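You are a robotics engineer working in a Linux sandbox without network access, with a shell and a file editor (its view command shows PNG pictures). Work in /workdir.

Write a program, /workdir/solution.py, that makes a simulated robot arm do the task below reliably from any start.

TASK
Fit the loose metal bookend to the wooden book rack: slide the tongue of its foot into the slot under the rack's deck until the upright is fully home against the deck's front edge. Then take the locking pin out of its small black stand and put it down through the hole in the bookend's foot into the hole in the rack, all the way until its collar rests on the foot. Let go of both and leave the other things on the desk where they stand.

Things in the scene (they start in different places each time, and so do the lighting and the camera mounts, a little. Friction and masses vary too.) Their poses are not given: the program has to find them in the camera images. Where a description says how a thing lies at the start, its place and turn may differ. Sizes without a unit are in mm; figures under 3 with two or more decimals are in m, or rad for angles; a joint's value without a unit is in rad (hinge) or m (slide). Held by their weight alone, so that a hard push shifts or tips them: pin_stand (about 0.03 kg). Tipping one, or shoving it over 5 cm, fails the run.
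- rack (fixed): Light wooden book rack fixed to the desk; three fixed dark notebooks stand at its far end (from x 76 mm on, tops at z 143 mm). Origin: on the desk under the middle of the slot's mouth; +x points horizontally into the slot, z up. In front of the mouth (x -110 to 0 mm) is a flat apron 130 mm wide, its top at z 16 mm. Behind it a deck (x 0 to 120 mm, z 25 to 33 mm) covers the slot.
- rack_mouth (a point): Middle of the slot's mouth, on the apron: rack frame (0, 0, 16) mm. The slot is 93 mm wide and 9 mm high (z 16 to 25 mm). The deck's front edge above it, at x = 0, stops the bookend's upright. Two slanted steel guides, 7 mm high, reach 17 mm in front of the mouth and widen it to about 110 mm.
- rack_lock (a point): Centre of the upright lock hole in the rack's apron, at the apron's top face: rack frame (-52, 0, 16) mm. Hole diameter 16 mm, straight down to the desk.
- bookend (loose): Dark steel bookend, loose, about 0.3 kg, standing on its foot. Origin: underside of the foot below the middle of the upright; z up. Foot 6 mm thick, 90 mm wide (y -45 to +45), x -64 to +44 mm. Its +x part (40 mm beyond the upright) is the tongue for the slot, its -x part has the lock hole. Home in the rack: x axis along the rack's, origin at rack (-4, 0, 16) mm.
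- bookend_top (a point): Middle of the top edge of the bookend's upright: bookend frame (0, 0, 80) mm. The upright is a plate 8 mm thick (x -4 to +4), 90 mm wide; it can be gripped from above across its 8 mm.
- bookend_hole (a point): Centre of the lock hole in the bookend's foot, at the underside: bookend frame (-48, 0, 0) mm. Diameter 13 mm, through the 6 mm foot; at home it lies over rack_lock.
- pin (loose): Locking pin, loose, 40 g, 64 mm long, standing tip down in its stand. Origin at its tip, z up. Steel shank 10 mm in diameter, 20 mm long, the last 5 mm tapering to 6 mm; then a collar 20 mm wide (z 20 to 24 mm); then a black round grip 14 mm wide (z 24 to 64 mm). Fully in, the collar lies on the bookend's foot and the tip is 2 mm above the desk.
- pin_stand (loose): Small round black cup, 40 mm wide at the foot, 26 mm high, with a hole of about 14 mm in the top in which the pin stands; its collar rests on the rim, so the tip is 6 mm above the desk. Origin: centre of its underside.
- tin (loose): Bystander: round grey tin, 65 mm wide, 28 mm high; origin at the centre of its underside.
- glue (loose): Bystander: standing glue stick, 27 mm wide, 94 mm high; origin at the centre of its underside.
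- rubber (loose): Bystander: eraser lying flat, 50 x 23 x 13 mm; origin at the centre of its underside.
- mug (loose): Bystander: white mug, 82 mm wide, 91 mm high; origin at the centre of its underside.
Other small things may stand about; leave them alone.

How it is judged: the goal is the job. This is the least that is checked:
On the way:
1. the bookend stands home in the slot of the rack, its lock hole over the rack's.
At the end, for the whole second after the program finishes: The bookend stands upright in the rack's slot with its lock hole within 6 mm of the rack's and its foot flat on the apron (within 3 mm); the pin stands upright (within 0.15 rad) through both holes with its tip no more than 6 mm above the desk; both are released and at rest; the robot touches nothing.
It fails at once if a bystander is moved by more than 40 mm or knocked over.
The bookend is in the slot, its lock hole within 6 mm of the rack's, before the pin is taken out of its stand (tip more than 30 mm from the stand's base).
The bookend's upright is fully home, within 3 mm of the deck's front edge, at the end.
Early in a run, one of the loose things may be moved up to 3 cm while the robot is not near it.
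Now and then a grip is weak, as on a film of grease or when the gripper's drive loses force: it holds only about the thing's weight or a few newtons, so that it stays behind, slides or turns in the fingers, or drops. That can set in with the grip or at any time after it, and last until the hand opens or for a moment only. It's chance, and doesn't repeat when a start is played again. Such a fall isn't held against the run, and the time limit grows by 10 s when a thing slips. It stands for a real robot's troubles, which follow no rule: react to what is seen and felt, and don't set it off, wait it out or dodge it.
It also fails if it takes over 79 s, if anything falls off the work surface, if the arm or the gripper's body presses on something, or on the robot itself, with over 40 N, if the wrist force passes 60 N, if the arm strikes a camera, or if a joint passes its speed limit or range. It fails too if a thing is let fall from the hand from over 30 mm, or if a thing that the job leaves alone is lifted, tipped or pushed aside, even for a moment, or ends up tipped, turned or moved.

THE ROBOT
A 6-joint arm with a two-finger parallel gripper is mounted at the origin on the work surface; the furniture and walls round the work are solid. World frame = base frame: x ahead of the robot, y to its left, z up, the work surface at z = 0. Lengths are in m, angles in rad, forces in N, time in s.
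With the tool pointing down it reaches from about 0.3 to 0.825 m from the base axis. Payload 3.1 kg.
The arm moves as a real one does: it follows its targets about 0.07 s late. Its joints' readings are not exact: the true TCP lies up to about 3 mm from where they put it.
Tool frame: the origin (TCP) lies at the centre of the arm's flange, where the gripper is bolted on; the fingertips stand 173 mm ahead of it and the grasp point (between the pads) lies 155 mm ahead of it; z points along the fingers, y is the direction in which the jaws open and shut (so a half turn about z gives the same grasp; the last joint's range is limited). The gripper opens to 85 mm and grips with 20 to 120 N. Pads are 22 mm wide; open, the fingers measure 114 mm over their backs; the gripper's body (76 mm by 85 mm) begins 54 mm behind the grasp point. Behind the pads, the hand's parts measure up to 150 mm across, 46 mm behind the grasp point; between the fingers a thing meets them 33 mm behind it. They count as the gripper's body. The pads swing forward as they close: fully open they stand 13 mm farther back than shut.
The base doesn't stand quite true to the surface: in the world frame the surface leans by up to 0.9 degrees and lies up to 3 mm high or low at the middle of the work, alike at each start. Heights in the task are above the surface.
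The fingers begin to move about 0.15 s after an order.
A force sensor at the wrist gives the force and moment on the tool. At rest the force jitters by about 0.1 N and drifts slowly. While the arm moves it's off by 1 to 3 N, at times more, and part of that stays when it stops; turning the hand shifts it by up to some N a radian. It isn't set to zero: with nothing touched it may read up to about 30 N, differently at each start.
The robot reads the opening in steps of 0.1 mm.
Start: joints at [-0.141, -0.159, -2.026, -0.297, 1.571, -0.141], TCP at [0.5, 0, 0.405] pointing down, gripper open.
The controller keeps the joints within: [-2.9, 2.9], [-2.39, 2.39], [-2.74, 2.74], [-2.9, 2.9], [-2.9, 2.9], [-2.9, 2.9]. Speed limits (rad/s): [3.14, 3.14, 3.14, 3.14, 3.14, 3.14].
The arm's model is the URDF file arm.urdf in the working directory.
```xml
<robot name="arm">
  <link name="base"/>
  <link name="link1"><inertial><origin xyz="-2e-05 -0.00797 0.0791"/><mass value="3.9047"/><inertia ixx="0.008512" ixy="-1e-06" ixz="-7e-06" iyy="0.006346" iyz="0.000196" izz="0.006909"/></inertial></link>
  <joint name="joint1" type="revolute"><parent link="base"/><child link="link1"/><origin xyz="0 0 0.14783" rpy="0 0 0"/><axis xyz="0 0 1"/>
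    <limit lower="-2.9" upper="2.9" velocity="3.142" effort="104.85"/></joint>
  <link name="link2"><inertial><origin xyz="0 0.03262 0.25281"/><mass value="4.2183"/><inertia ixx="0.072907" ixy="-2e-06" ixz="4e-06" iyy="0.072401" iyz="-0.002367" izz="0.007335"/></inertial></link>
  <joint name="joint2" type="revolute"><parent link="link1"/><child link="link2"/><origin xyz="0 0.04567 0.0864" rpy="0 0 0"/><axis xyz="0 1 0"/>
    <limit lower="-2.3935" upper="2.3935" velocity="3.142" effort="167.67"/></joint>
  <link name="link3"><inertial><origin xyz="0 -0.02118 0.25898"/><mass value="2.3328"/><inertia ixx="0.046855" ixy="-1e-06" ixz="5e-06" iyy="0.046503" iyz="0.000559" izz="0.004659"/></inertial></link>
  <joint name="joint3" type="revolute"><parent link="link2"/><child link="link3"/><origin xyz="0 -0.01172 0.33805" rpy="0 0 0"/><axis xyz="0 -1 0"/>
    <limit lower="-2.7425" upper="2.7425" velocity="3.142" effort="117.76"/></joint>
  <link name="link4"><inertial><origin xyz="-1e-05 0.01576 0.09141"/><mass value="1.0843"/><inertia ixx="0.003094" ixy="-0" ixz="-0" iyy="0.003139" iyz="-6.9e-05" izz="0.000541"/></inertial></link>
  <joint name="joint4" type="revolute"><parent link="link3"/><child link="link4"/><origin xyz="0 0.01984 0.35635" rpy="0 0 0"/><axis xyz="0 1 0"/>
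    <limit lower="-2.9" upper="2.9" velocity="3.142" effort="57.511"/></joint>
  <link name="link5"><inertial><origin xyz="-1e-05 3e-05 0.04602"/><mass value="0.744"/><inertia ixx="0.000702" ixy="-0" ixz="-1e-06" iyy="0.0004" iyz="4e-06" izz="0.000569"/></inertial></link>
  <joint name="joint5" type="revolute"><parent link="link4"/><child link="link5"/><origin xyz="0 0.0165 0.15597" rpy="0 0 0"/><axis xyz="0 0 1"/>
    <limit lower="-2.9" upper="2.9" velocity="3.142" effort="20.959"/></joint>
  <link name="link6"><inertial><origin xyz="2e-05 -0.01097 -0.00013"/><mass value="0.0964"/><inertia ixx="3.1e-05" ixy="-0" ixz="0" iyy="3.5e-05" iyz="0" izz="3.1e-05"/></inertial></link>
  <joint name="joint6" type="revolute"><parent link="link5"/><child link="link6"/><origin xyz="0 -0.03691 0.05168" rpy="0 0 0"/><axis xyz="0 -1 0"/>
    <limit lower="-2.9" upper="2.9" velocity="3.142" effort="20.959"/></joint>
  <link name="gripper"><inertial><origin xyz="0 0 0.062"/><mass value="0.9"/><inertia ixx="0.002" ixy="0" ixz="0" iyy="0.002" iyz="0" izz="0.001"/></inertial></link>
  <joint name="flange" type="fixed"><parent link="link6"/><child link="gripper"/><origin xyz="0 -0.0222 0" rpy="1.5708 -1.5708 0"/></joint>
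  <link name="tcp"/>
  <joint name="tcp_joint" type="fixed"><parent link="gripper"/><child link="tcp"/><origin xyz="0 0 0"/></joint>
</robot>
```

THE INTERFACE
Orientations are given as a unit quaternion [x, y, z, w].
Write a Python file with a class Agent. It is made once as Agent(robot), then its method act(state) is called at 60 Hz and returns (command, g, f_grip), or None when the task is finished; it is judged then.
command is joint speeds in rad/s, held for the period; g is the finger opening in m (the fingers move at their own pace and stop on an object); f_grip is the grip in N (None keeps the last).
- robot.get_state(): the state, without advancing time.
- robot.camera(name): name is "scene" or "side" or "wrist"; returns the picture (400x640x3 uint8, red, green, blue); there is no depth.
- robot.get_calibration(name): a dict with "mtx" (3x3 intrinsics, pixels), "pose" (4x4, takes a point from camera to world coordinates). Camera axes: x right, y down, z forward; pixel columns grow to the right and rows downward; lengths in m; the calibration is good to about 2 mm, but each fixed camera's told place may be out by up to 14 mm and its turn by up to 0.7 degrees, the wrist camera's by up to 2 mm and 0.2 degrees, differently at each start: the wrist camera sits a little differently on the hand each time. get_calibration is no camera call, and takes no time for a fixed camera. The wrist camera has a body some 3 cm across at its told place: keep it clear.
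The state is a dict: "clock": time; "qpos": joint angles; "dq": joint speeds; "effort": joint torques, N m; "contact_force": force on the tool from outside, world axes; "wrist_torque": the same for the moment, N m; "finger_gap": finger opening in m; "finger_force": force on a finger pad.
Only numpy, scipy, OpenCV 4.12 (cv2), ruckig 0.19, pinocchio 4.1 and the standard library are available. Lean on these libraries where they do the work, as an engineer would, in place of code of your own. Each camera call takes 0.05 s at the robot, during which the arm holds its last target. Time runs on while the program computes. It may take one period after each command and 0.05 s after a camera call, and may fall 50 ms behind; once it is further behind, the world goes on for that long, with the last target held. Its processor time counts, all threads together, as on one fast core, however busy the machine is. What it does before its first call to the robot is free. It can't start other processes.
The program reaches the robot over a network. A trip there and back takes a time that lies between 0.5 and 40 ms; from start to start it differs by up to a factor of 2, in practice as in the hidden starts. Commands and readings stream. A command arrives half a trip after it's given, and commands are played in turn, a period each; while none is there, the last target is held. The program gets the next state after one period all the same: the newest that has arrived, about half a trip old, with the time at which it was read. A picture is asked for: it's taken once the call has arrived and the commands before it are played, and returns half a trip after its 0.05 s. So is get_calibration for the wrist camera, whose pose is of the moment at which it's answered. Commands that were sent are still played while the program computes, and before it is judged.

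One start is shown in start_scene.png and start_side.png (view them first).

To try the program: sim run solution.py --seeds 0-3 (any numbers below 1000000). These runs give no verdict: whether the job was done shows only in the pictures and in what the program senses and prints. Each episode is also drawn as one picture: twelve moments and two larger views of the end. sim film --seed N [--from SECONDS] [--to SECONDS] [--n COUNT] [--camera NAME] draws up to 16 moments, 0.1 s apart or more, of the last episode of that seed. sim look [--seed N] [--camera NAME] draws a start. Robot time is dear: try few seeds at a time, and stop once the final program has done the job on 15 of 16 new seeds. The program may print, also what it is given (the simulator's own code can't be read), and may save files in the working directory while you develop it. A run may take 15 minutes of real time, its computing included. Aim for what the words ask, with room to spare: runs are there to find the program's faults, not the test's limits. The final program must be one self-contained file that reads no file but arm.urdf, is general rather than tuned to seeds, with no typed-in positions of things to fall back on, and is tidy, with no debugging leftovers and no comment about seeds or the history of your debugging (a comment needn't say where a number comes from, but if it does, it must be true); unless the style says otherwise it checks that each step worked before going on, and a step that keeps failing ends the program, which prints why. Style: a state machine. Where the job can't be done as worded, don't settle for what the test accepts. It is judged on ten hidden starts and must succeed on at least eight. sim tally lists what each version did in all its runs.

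```bash
cd /workdir; ls -la; sim --help; nproc; python -V
```

View /workdir/start_scene.png

View /workdir/start_side.png

```text
total 808
drwxr-xr-x  3 agent agent   4096 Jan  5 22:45 .
drwxr-xr-x 23 root  root    4096 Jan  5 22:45 ..
-rw-r--r--  1 agent agent   3039 Jan  1  1970 arm.urdf
drwxr-xr-x  2 agent agent   4096 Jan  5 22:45 pics
-rw-r--r--  1 agent agent 476117 Jan  1  1970 start_scene.png
-rw-r--r--  1 agent agent 330562 Jan  1  1970 start_side.png
usage: sim [-h] {run,look,film,tally} ...

positional arguments:
  {run,look,film,tally}

options:
  -h, --help            show this help message and exit
4
Python 3.13.15
```

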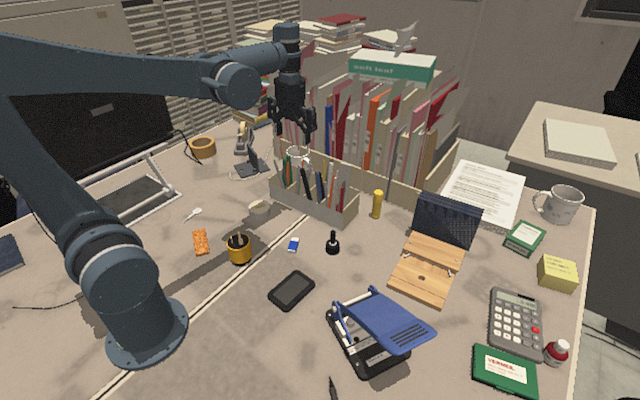

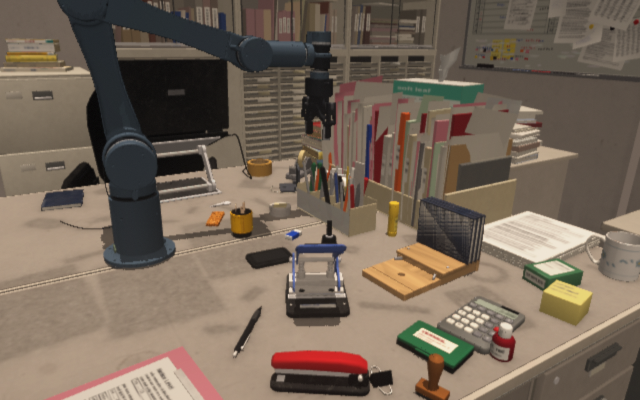

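```bash
cd /workdir; ls -la . pics; for c in run look film tally; do sim $c --help; done; sim tally
```

```bash
cd /workdir; python -c "
import cv2
a=cv2.imread('start_scene.png');b=cv2.imread('start_side.png');print(a.shape)
import numpy as np
cv2.imwrite('z.png',np.vstack([cv2.resize(a[170:390,220:520],None,fx=4,fy=4,interpolation=cv2.INTER_CUBIC),cv2.resize(b[150:330,220:520],None,fx=4,fy=4,interpolation=cv2.INTER_CUBIC)]))"
```

View /workdir/z.png

```text
.:
total 808
drwxr-xr-x  3 agent agent   4096 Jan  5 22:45 .
drwxr-xr-x 23 root  root    4096 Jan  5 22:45 ..
-rw-r--r--  1 agent agent   3039 Jan  1  1970 arm.urdf
drwxr-xr-x  2 agent agent   4096 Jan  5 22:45 pics
-rw-r--r--  1 agent agent 476117 Jan  1  1970 start_scene.png
-rw-r--r--  1 agent agent 330562 Jan  1  1970 start_side.png

pics:
total 8
drwxr-xr-x 2 agent agent 4096 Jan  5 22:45 .
drwxr-xr-x 3 agent agent 4096 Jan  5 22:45 ..
usage: sim run [-h] [--seeds SEEDS] [--film] program

positional arguments:
  program

options:
  -h, --help     show this help message and exit
  --seeds SEEDS
  --film
usage: sim look [-h] [--seed SEED] [--camera CAMERA]

options:
  -h, --help       show this help message and exit
  --seed SEED
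  --camera CAMERA
usage: sim film [-h] [--seed SEED] [--from START] [--to STOP] [--n N]
                [--camera CAMERA]

options:
  -h, --help       show this help message and exit
  --seed SEED
  --from START
  --to STOP
  --n N
  --camera CAMERA
usage: sim tally [-h] [program]

positional arguments:
  program

options:
  -h, --help  show this help message and exit
no runs yet
```

```text
(400, 640, 3)
```

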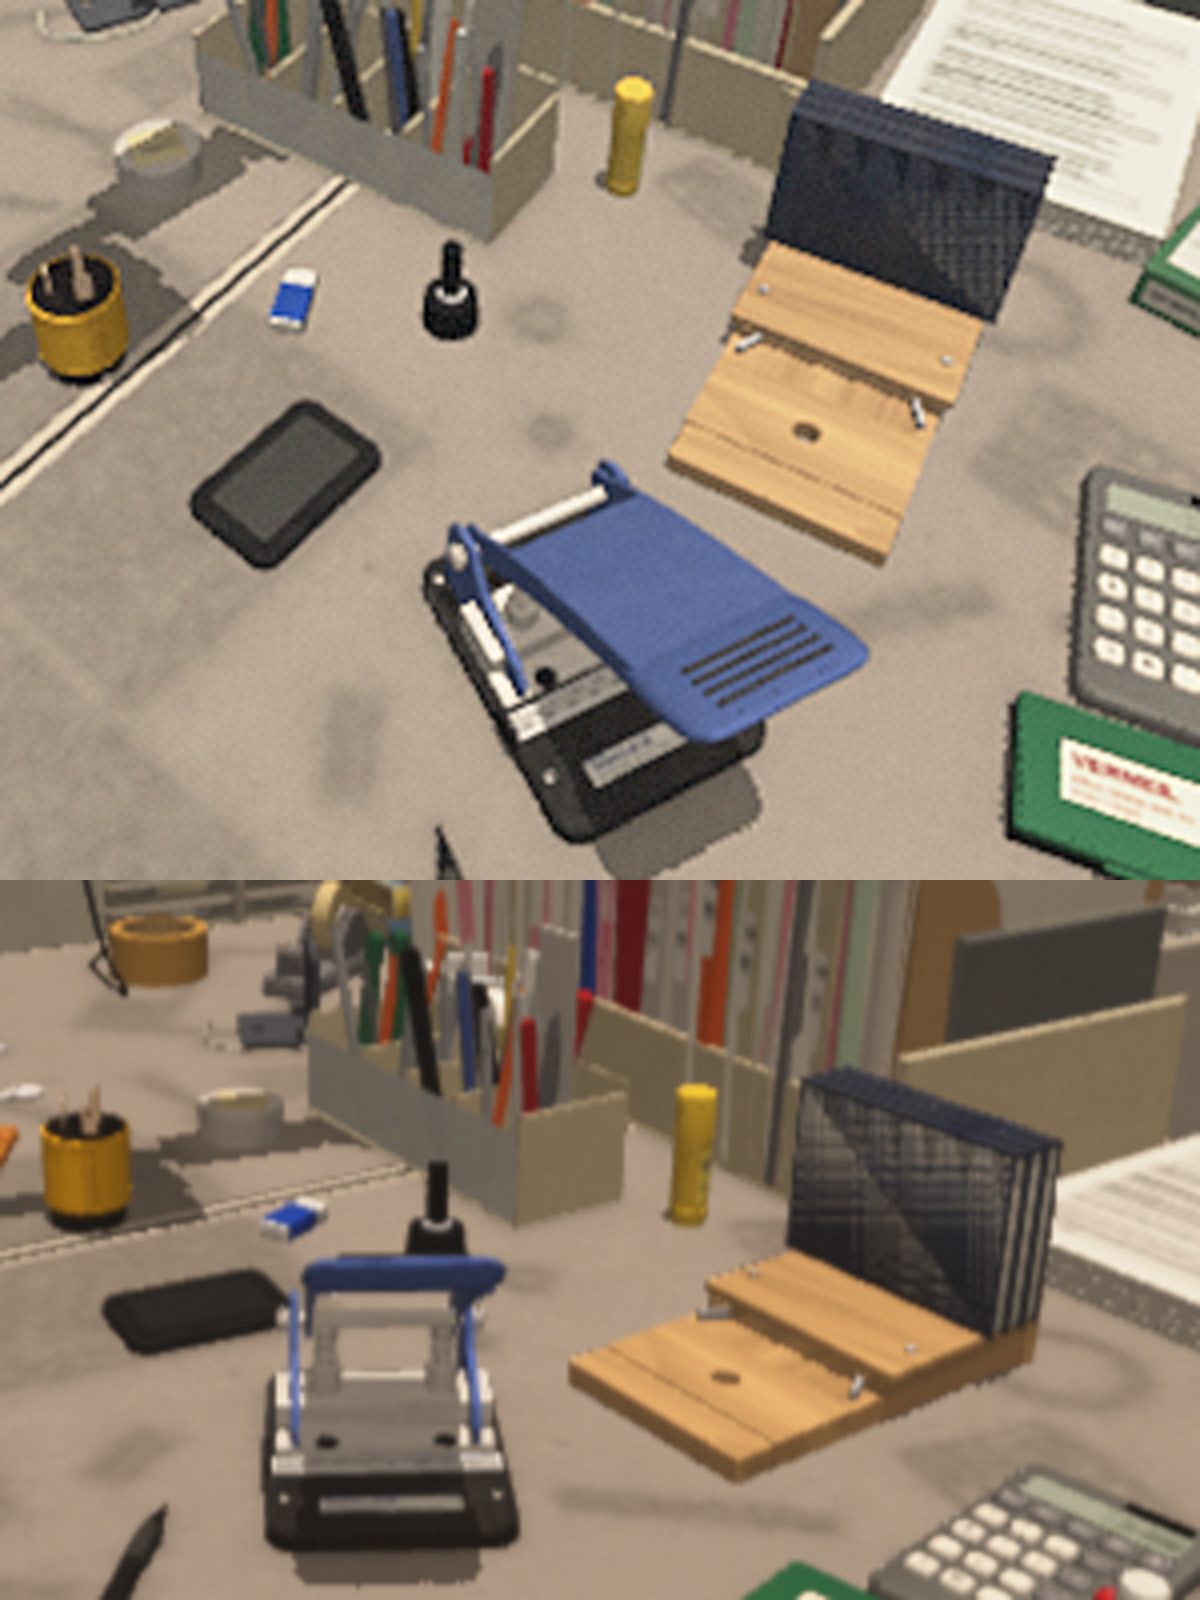

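```bash
cd /workdir; for s in 0 1 2 3; do sim look --seed $s; done; sim look --seed 0 --camera wrist; sim look --seed 0 --camera side; ls pics
```

```text
picture: /workdir/pics/look_1.png
picture: /workdir/pics/look_2.png
picture: /workdir/pics/look_3.png
picture: /workdir/pics/look_4.png
picture: /workdir/pics/look_5.png
picture: /workdir/pics/look_6.png
look_1.png
look_2.png
look_3.png
look_4.png
look_5.png
look_6.png
```

```bash
cd /workdir; python -c "
import cv2,numpy as np
I=[cv2.imread(f'pics/look_{i}.png') for i in range(1,7)];print([i.shape for i in I])
cv2.imwrite('z.png',np.vstack([np.hstack(I[i:i+2]) for i in (0,2,4)]))"
```

View /workdir/z.png

```text
[(400, 640, 3), (400, 640, 3), (400, 640, 3), (400, 640, 3), (400, 640, 3), (400, 640, 3)]
```

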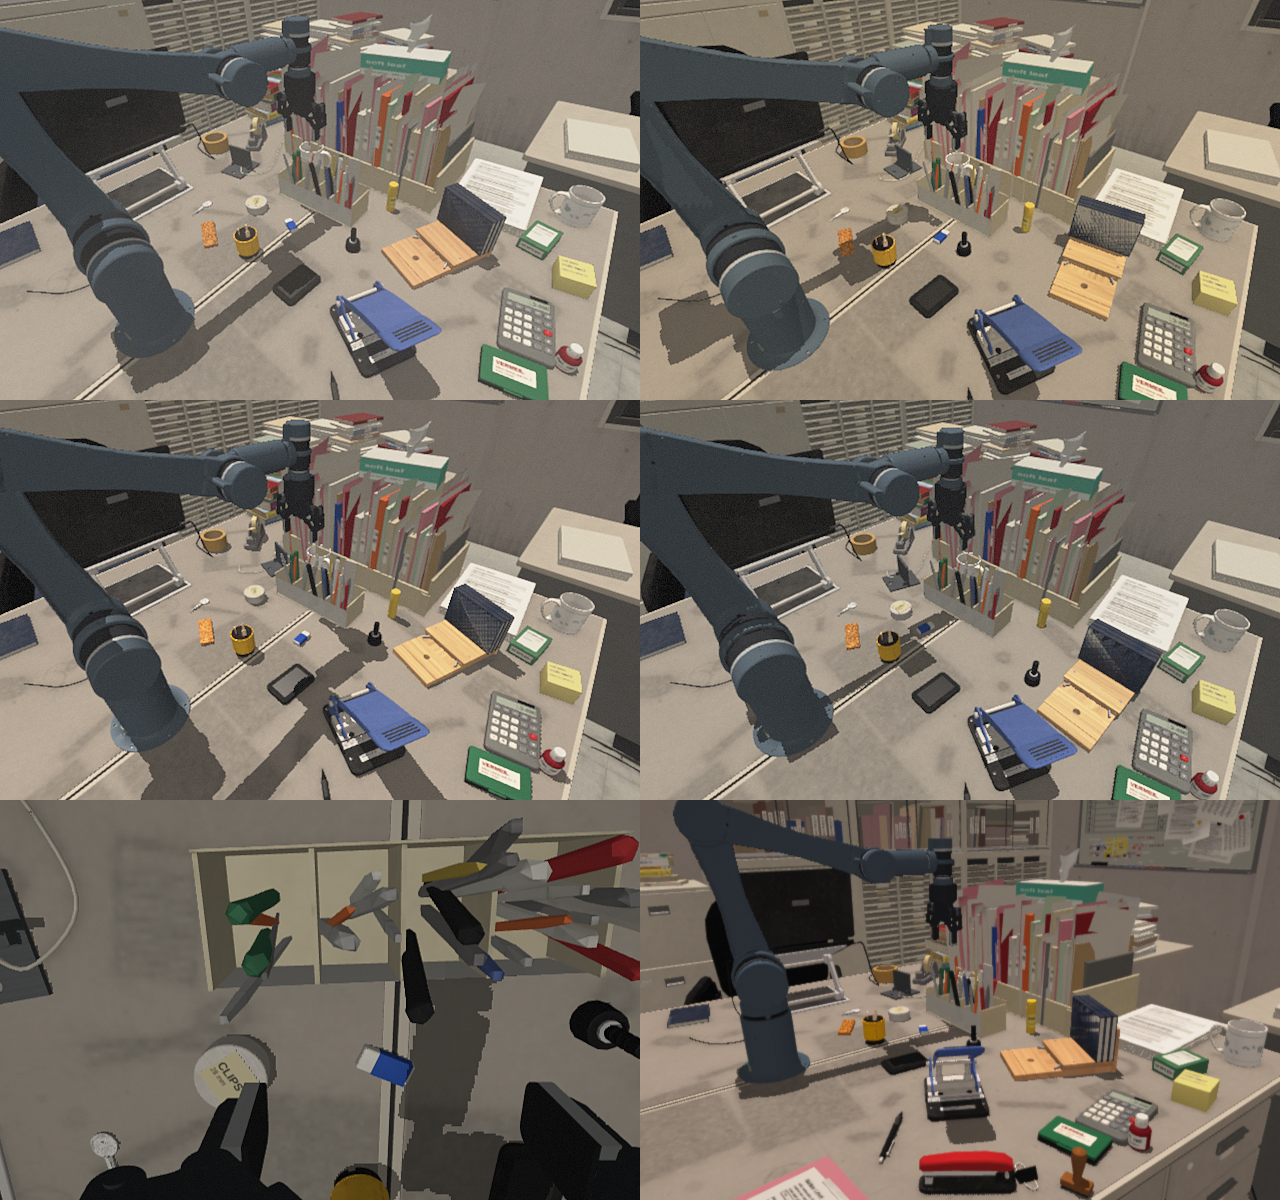

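```bash
cd /workdir; mkdir -p d; cat > probe0.py <<'E'
import numpy as np, pickle, time
class Agent:
    def __init__(s, r):
        s.r=r
    def act(s, st):
        np.set_printoptions(precision=4,suppress=True)
        print(st)
        D={'st':st}
        for n in ('scene','side','wrist'):
            c=s.r.get_calibration(n); print(n,c); D[n]=(s.r.camera(n),c)
        pickle.dump(D,open('d/p0.pkl','wb'))
        return None
E
time sim run probe0.py --seeds 0; ls d
```

```text
seed 0: ran (1.48 s)
  peaks (forces smoothed over 0.04 s; joint_speed as a share of its limit): {'wrist_N': 0.04, 'joint_speed': 0.0}
  printed:
    {'clock': 0.0, 'qpos': array([-0.144 , -0.1585, -2.0329, -0.2893,  1.5707, -0.141 ]), 'dq': array([ 0.0033, -0.002 , -0.0041, -0.0015, -0.0029, -0.0002]), 'effort': array([  0.1384, -23.2776,  18.2319,  -4.4311,   0.013 ,   0.0057]), 'contact_force': array([ 2.452 ,  4.6557, -7.7946]), 'wrist_torque': array([ 0.0851, -0.0663, -0.0113]), 'finger_force': 0.0, 'finger_gap': 0.085392}
    scene {'mtx': array([[333.3481,   0.    , 316.1024],
           [  0.    , 333.3481, 193.0001],
           [  0.    ,   0.    ,   1.    ]]), 'pose': array([[ 0.6295, -0.4973,  0.597 , -0.0779],
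           [-0.7764, -0.3712,  0.5094, -0.5393],
           [-0.0317, -0.7842, -0.6197,  0.6715],
           [ 0.    ,  0.    ,  0.    ,  1.    ]])}
    side {'mtx': array([[459.1272,   0.    , 316.5797],
           [  0.    , 459.1272, 198.8413],
           [  0.    ,   0.    ,   1.    ]]), 'pose': array([[ 0.8225, -0.2168,  0.5258, -0.1901],
           [-0.5679, -0.262 ,  0.7803, -1.0709],
           [-0.0314, -0.9404, -0.3386,  0.5177],
           [ 0.    ,  0.    ,  0.    ,  1.    ]])}
    wrist {'mtx': array([[434.2223,   0.    , 324.3106],
           [  0.    , 434.2223, 201.9381],
           [  0.    ,   0.    ,   1.    ]]), 'pose': array([[-0.0028, -0.9513, -0.3083,  0.5723],
           [-1.    ,  0.0021,  0.0027,  0.0231],
           [-0.0019,  0.3083, -0.9513,  0.3665],
           [ 0.    ,  0.    ,  0.    ,  1.    ]])}
1 run
p0.pkl

real	0m7.335s
user	0m0.038s
sys	0m0.008s
```

```bash
cd /workdir; cat > t0.py <<'E'
import pickle,numpy as np,cv2,pinocchio as pin
np.set_printoptions(precision=4,suppress=True)
D=pickle.load(open('d/p0.pkl','rb'))
def ray(n,u,v):
    c=D[n][1];T=c['pose'];d=T[:3,:3]@np.linalg.solve(c['mtx'],[u,v,1]);return T[:3,3],d/np.linalg.norm(d)
def bp(n,u,v,z=0):
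    o,d=ray(n,u,v);return o+d*(z-o[2])/d[2]
def tri(*obs):
    A=0;b=0
    for ob in obs:
        o,d=ray(*ob);P=np.eye(3)-np.outer(d,d);A=A+P;b=b+P@o
    return np.linalg.solve(A,b)
for k,p in dict(be=(240,170),lock=(412,255,.016),pin=(353,248),glue=(392,210),punch=(375,350),tape=(255,150),files=(440,205),files2=(285,155)).items():print(k,bp('scene',*p))
print('tissue',tri(('scene',403,60),('side',418,85)))
m=pin.buildModelFromUrdf('arm.urdf');d=m.createData();pin.framesForwardKinematics(m,d,D['st']['qpos']);T=d.oMf[m.getFrameId('tcp')].homogeneous;print(T);print(np.linalg.inv(T)@D['wrist'][1]['pose'])
img,c=D['scene'];T=np.linalg.inv(c['pose']);P=c['mtx']@T[:3]
A=np.array([[0,-.001,1.0],[-.001,0,.7],[0,0,0],[0,0,1]])
o=cv2.warpPerspective(img,P@A,(1400,1000),flags=cv2.WARP_INVERSE_MAP|cv2.INTER_CUBIC)
o[::100]=255;o[:,::100]=255
cv2.imwrite('z.png',o[...,::-1])
E
python t0.py; for s in 4 5 6 7 8 9 10 11 12 13 14 15; do sim look --seed $s >/dev/null; done; python -c "
import cv2,numpy as np
I=[cv2.resize(cv2.imread(f'pics/look_{i}.png')[100:350,170:560],None,fx=1.5,fy=1.5,interpolation=cv2.INTER_CUBIC) for i in range(7,19)]
cv2.imwrite('z2.png',np.vstack([np.hstack(I[i:i+3]) for i in (0,3,6,9)]))"
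```

View /workdir/z.png

View /workdir/z2.png

```text
be [0.5086 0.3173 0.    ]
lock [ 0.5023 -0.3556  0.016 ]
pin [ 0.4438 -0.2161  0.    ]
glue [ 0.642  -0.2234  0.    ]
punch [ 0.2422 -0.406   0.    ]
tape [0.6369 0.377  0.    ]
files [ 0.7497 -0.328   0.    ]
files2 [0.6798 0.2555 0.    ]
tissue [ 0.8332 -0.1055  0.3694]
[[ 0.9999 -0.003  -0.0142  0.4985]
 [-0.003  -1.      0.002  -0.0012]
 [-0.0142 -0.0019 -0.9999  0.3994]
 [ 0.      0.      0.      1.    ]]
[[ 0.0001 -0.9556 -0.2948  0.0742]
 [ 1.      0.0001  0.0001 -0.0245]
 [-0.     -0.2948  0.9556  0.0319]
 [ 0.      0.      0.      1.    ]]
```

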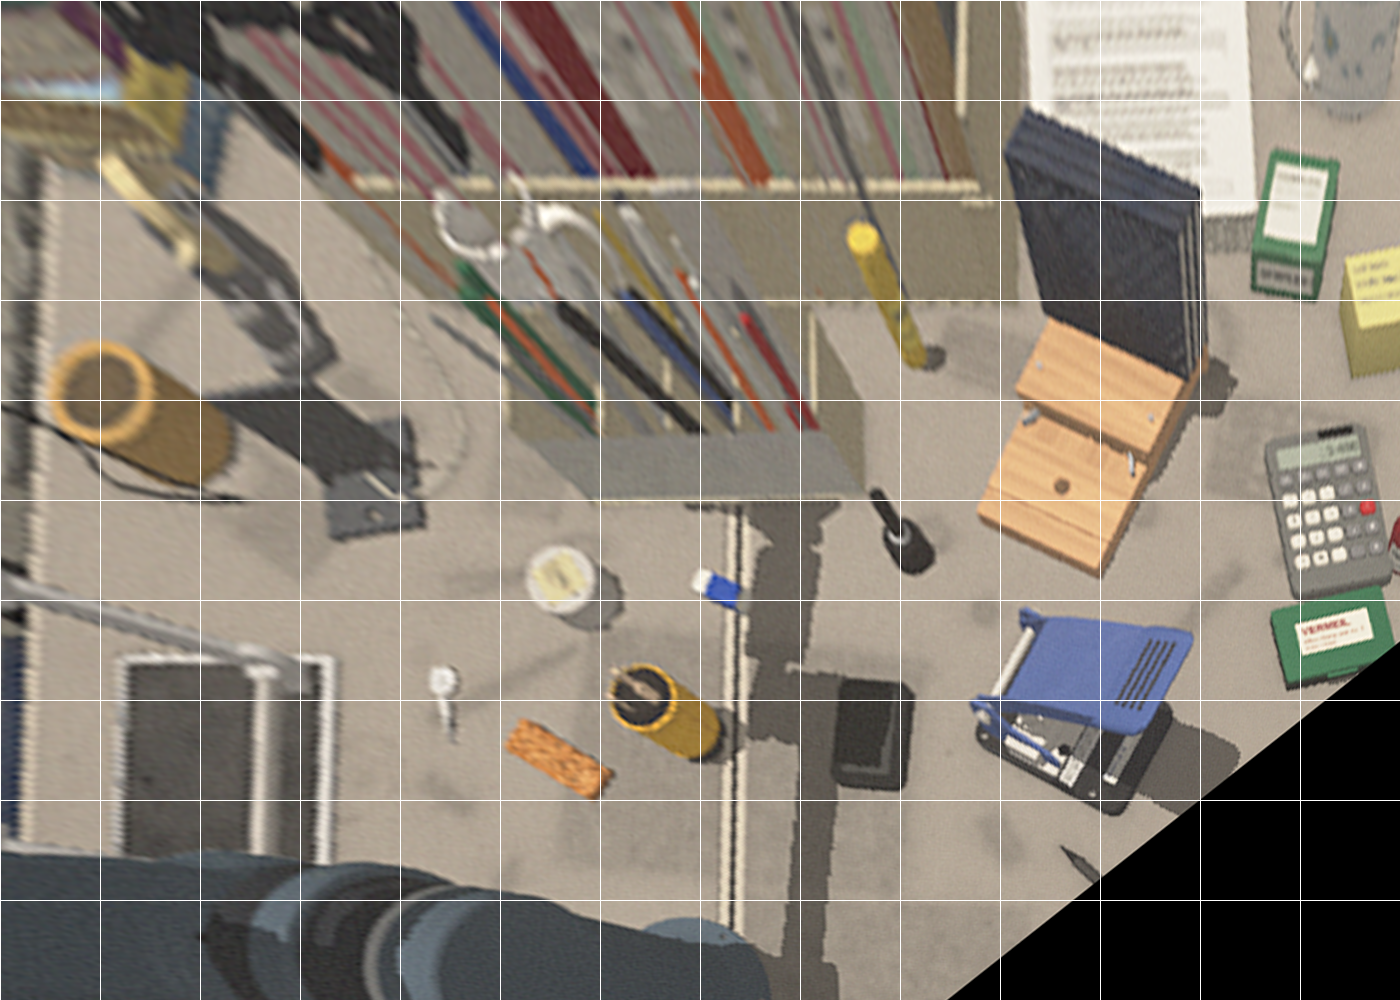

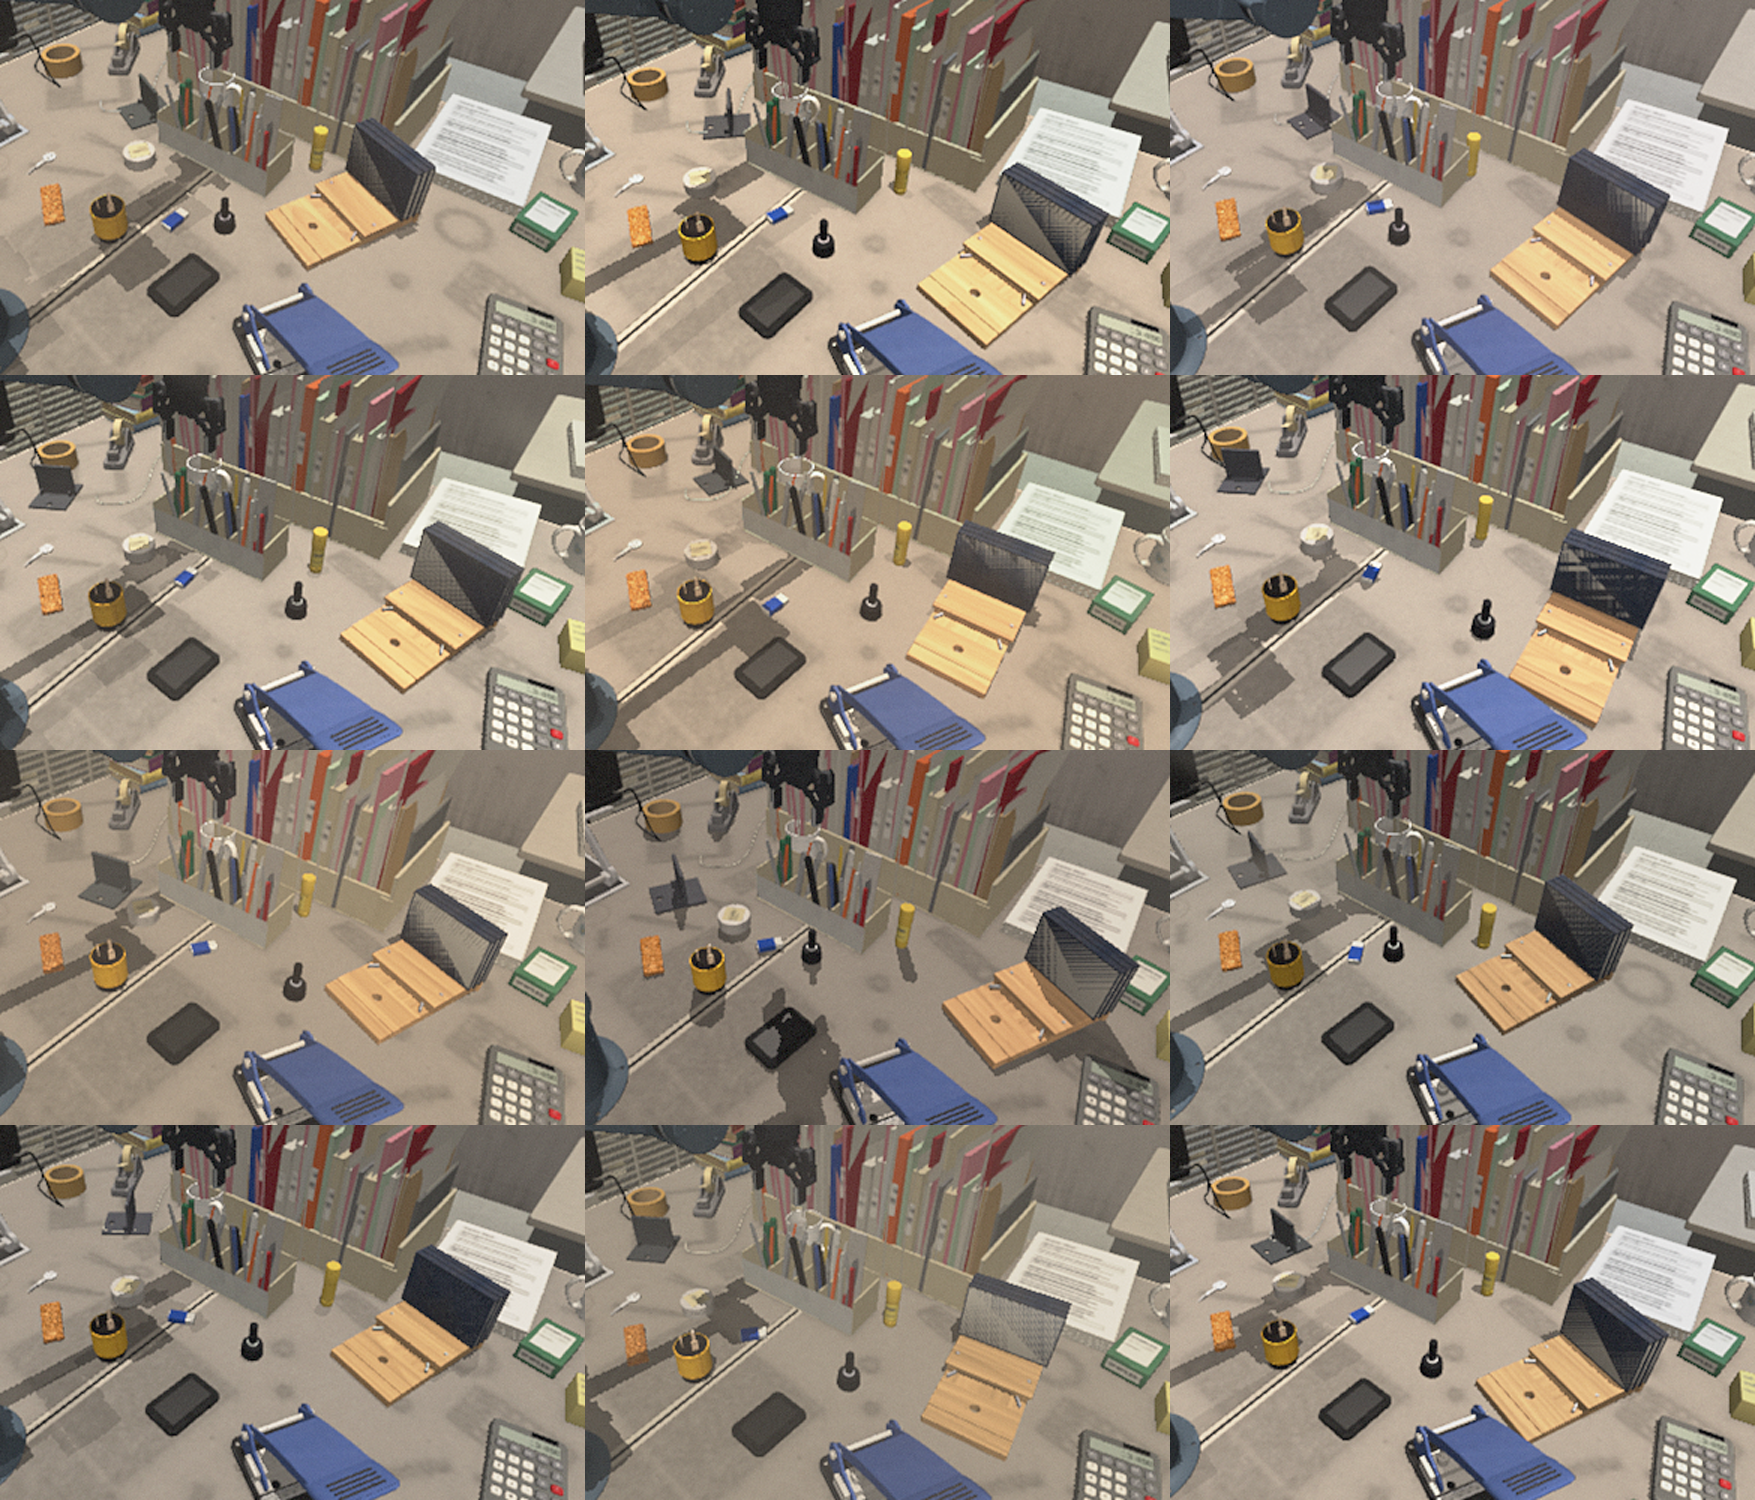

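```bash
cd /workdir; cat > probe1.py <<'E'
import numpy as np, pickle, time, os, pinocchio as pin
from scipy.spatial.transform import Rotation as Rot
def down(x,y,z,yaw):
    T=np.eye(4);T[:3,:3]=Rot.from_euler('z',yaw).as_matrix()@np.diag([1,-1,-1.]);T[:3,3]=x,y,z;return T
class Agent:
    def __init__(s, r):
        s.r=r;s.m=pin.buildModelFromUrdf('arm.urdf');s.d=s.m.createData();s.f=s.m.getFrameId('tcp');s.g=s.run();s.V=[];s.L=[];s.gap=.085
    def fk(s,q):
        pin.framesForwardKinematics(s.m,s.d,q);return s.d.oMf[s.f].homogeneous.copy()
    def ik(s,T,q):
        for _ in range(4):
            C=s.fk(q);e=np.r_[T[:3,3]-C[:3,3],pin.log3(T[:3,:3]@C[:3,:3].T)]
            q=q+np.linalg.solve(pin.computeFrameJacobian(s.m,s.d,q,s.f,pin.LOCAL_WORLD_ALIGNED),e)
        return q
    def move(s,T):
        A=s.fk(s.q);w=pin.log3(T[:3,:3]@A[:3,:3].T);dp=T[:3,3]-A[:3,3]
        n=int(60*max(.6,np.linalg.norm(dp)/.3,np.linalg.norm(w)/1.1))
        for i in range(1,n+1):
            u=i/n;u=u**3*(10-15*u+6*u*u);B=A.copy();B[:3,:3]=pin.exp3(w*u)@A[:3,:3];B[:3,3]+=u*dp
            q=s.ik(B,s.q);c=(q-s.q)*60;s.q=q;yield c
        for i in range(20):yield np.zeros(6)
    def run(s):
        s.q=s.st['qpos'].copy();np.set_printoptions(precision=4,suppress=True,linewidth=200)
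        F={n:(s.r.camera(n),s.r.get_calibration(n)) for n in('scene','side')}
        for p in [(.46,0,.5,0),(.46,-.3,.5,-.55),(.44,-.36,.38,0),(.48,-.36,.38,-1.57),(.42,-.2,.42,-2.9),(.42,0,.5,-1.3),(.47,.3,.5,.55),(.5,.33,.38,1.57),(.46,.33,.38,0)]:
            yield from s.move(down(*p))
            im=s.r.camera('wrist');c=s.r.get_calibration('wrist');st=s.r.get_state();T=s.fk(st['qpos'])
            H=np.linalg.inv(T)@c['pose']
            print(round(st['clock'],2),H[:3,3],pin.log3(H[:3,:3]),st['qpos']-s.q,st['contact_force'].round(1))
            s.V.append((im,c,T))
        pickle.dump((F,s.V,s.L),open('d/p1_%d.pkl'%int(abs(F['scene'][1]['pose'][0,3])*1e6),'wb'))
    def act(s, st):
        s.st=st;c=next(s.g,None)
        if c is None:return None
        s.L.append((st,s.q));return c,s.gap,40
E
time sim run probe1.py --seeds 11-14; ls d
```

```text
seed 11: ran (15.37 s)
  peaks (forces smoothed over 0.04 s; joint_speed as a share of its limit): {'wrist_N': 4.18, 'joint_speed': 0.73}
  printed:
    1.13 [ 0.0742 -0.0245  0.0319] [-0.235  -0.2349  1.5579] [ 0.0025 -0.002   0.0051 -0.0062 -0.0008  0.0004] [-3.9  2.6 -3.1]
    2.54 [ 0.0742 -0.0245  0.0319] [-0.2349 -0.2348  1.5579] [ 0.0018 -0.0009  0.0066 -0.007  -0.0005 -0.0005] [-3.9  2.5 -2.3]
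    3.55 [ 0.0743 -0.0245  0.0319] [-0.235  -0.2348  1.5579] [ 0.0037  0.0007  0.0085 -0.0076  0.0014  0.0007] [-3.8  2.3 -2.3]
    5.38 [ 0.0742 -0.0245  0.0319] [-0.235  -0.2349  1.5579] [ 0.0025 -0.0003  0.0057 -0.0083 -0.     -0.0004] [-4.4  3.2 -2.7]
    6.98 [ 0.0742 -0.0245  0.0319] [-0.235  -0.2349  1.5577] [ 0.0059  0.0007  0.0078 -0.0076  0.0002  0.0001] [-3.3  3.6 -2.8]
    8.84 [ 0.0742 -0.0245  0.032 ] [-0.235  -0.2349  1.5579] [ 0.0026 -0.0019  0.0058 -0.0075  0.0003  0.0003] [-4.4  2.8 -2.7]
    10.92 [ 0.0742 -0.0245  0.0319] [-0.235  -0.2349  1.5579] [ 0.0041 -0.0002  0.0066 -0.0069  0.0005 -0.0001] [-3.3  2.1 -2.9]
    12.24 [ 0.0742 -0.0245  0.0319] [-0.235  -0.2348  1.5579] [ 0.0027  0.0004  0.0081 -0.0074  0.0003 -0.0001] [-2.9  2.8 -2.7]
    14.07 [ 0.0742 -0.0245  0.032 ] [-0.235  -0.2349  1.5579] [ 0.003   0.0004  0.0067 -0.0075 -0.0003 -0.0004] [-3.8  2.3 -2.7]
seed 12: ran (15.42 s)
  peaks (forces smoothed over 0.04 s; joint_speed as a share of its limit): {'wrist_N': 4.18, 'joint_speed': 0.73}
  printed:
    1.13 [ 0.0742 -0.0245  0.0319] [-0.2349 -0.2348  1.5579] [ 0.0025 -0.002   0.005  -0.0062 -0.0008  0.0004] [ 1.8  6.1 -1.8]
    2.55 [ 0.0742 -0.0245  0.0319] [-0.235  -0.2349  1.5579] [ 0.0018 -0.0009  0.0066 -0.007  -0.0005 -0.0005] [ 1.7  6.6 -1.2]
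    3.57 [ 0.0742 -0.0245  0.0319] [-0.235  -0.2349  1.5579] [ 0.0037  0.0007  0.0085 -0.0076  0.0014  0.0007] [ 1.7  6.3 -1.4]
    5.4 [ 0.0742 -0.0245  0.0319] [-0.235  -0.2349  1.5579] [ 0.0025 -0.0003  0.0057 -0.0083 -0.0001 -0.0004] [ 2.   6.8 -1.5]
    7.01 [ 0.0743 -0.0245  0.032 ] [-0.235  -0.2349  1.558 ] [ 0.006   0.0007  0.0079 -0.0076  0.0001  0.0001] [ 2.9  6.7 -1.4]
    8.88 [ 0.0742 -0.0245  0.0319] [-0.235  -0.2349  1.5579] [ 0.0026 -0.0019  0.0058 -0.0075  0.0003  0.0003] [ 1.8  6.7 -1.5]
    10.96 [ 0.0742 -0.0245  0.0319] [-0.235  -0.2349  1.5579] [ 0.0041 -0.0002  0.0066 -0.0069  0.0005 -0.0001] [ 1.6  5.9 -1.3]
    12.29 [ 0.0742 -0.0245  0.0319] [-0.235  -0.2349  1.5579] [ 0.0027  0.0003  0.0081 -0.0074  0.0003 -0.0001] [ 2.5  5.8 -1.5]
    14.12 [ 0.0742 -0.0245  0.0319] [-0.235  -0.2349  1.5579] [ 0.003   0.0005  0.0067 -0.0075 -0.0003 -0.0004] [ 1.9  6.2 -1.3]
seed 13: ran (15.42 s)
  peaks (forces smoothed over 0.04 s; joint_speed as a share of its limit): {'wrist_N': 4.18, 'joint_speed': 0.73}
  printed:
    1.13 [ 0.0742 -0.0245  0.0319] [-0.235  -0.2349  1.5579] [ 0.0025 -0.002   0.005  -0.0062 -0.0008  0.0004] [-1.  10.9  2.8]
    2.55 [ 0.0742 -0.0245  0.0319] [-0.235  -0.2349  1.5579] [ 0.0018 -0.0009  0.0066 -0.007  -0.0005 -0.0005] [-0.8 11.4  3.3]
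    3.56 [ 0.0742 -0.0245  0.032 ] [-0.235  -0.235   1.5579] [ 0.0037  0.0007  0.0086 -0.0076  0.0014  0.0007] [-1.  10.7  3.2]
    5.39 [ 0.0742 -0.0245  0.0319] [-0.235  -0.2349  1.5579] [ 0.0025 -0.0003  0.0057 -0.0083 -0.     -0.0004] [-0.2 11.4  3. ]
    7.01 [ 0.0742 -0.0245  0.0319] [-0.235  -0.2349  1.5579] [ 0.0059  0.0007  0.0078 -0.0076  0.0002  0.0001] [ 1.  10.4  3. ]
    8.87 [ 0.0742 -0.0245  0.0319] [-0.235  -0.2349  1.5579] [ 0.0026 -0.0019  0.0058 -0.0075  0.0003  0.0003] [-0.3 11.4  3. ]
    10.95 [ 0.0742 -0.0245  0.0319] [-0.235  -0.2349  1.5579] [ 0.0041 -0.0002  0.0066 -0.0069  0.0005 -0.0001] [-0.8 10.3  3. ]
    12.28 [ 0.0742 -0.0245  0.032 ] [-0.2349 -0.2349  1.5578] [ 0.0027  0.0004  0.0082 -0.0074  0.0003 -0.0001] [-0.3  9.7  3. ]
    14.11 [ 0.0742 -0.0245  0.0319] [-0.235  -0.2349  1.5579] [ 0.003   0.0004  0.0067 -0.0075 -0.0003 -0.0004] [-1.  10.8  3. ]
seed 14: ran (15.46 s)
  peaks (forces smoothed over 0.04 s; joint_speed as a share of its limit): {'wrist_N': 4.19, 'joint_speed': 0.73}
  printed:
    1.14 [ 0.0742 -0.0245  0.0319] [-0.235  -0.2349  1.5579] [ 0.0025 -0.002   0.0051 -0.0062 -0.0008  0.0004] [ 3.   2.2 -1.5]
    2.56 [ 0.0742 -0.0245  0.0319] [-0.235  -0.2349  1.5579] [ 0.0018 -0.0009  0.0066 -0.007  -0.0005 -0.0005] [ 3.   2.5 -1.2]
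    3.58 [ 0.0742 -0.0245  0.0319] [-0.235  -0.2349  1.5579] [ 0.0037  0.0007  0.0085 -0.0076  0.0014  0.0007] [ 3.   2.4 -1.3]
    5.42 [ 0.0742 -0.0245  0.0319] [-0.235  -0.2349  1.5579] [ 0.0026 -0.0003  0.0057 -0.0083 -0.0001 -0.0003] [ 2.9  2.4 -1.6]
    7.03 [ 0.0742 -0.0245  0.0319] [-0.235  -0.2349  1.5579] [ 0.0059  0.0007  0.0078 -0.0076  0.0002  0.0001] [ 3.   2.7 -1.5]
    8.9 [ 0.0742 -0.0245  0.0319] [-0.235  -0.2349  1.5579] [ 0.0026 -0.0019  0.0058 -0.0075  0.0003  0.0003] [ 2.8  2.5 -1.2]
    10.98 [ 0.0742 -0.0245  0.0319] [-0.235  -0.2349  1.5579] [ 0.0041 -0.0002  0.0066 -0.0069  0.0005 -0.0001] [ 3.1  2.5 -1.3]
    12.32 [ 0.0742 -0.0245  0.0319] [-0.235  -0.2349  1.5579] [ 0.0027  0.0003  0.0081 -0.0074  0.0003 -0.0001] [ 3.3  2.5 -1.2]
    14.15 [ 0.0742 -0.0245  0.0319] [-0.235  -0.2349  1.5579] [ 0.003   0.0004  0.0067 -0.0075 -0.0003 -0.0004] [ 3.2  2.4 -1.3]
seed 11 drawn, picture: /workdir/pics/film_5_11.png
seed 12 drawn, picture: /workdir/pics/film_5_12.png
seed 13 drawn, picture: /workdir/pics/film_5_13.png
seed 14 drawn, picture: /workdir/pics/film_5_14.png
4 run
p0.pkl
p1_62962.pkl
p1_74626.pkl
p1_77265.pkl
p1_91865.pkl

real	0m52.763s
user	0m0.040s
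sys	0m0.020s
```

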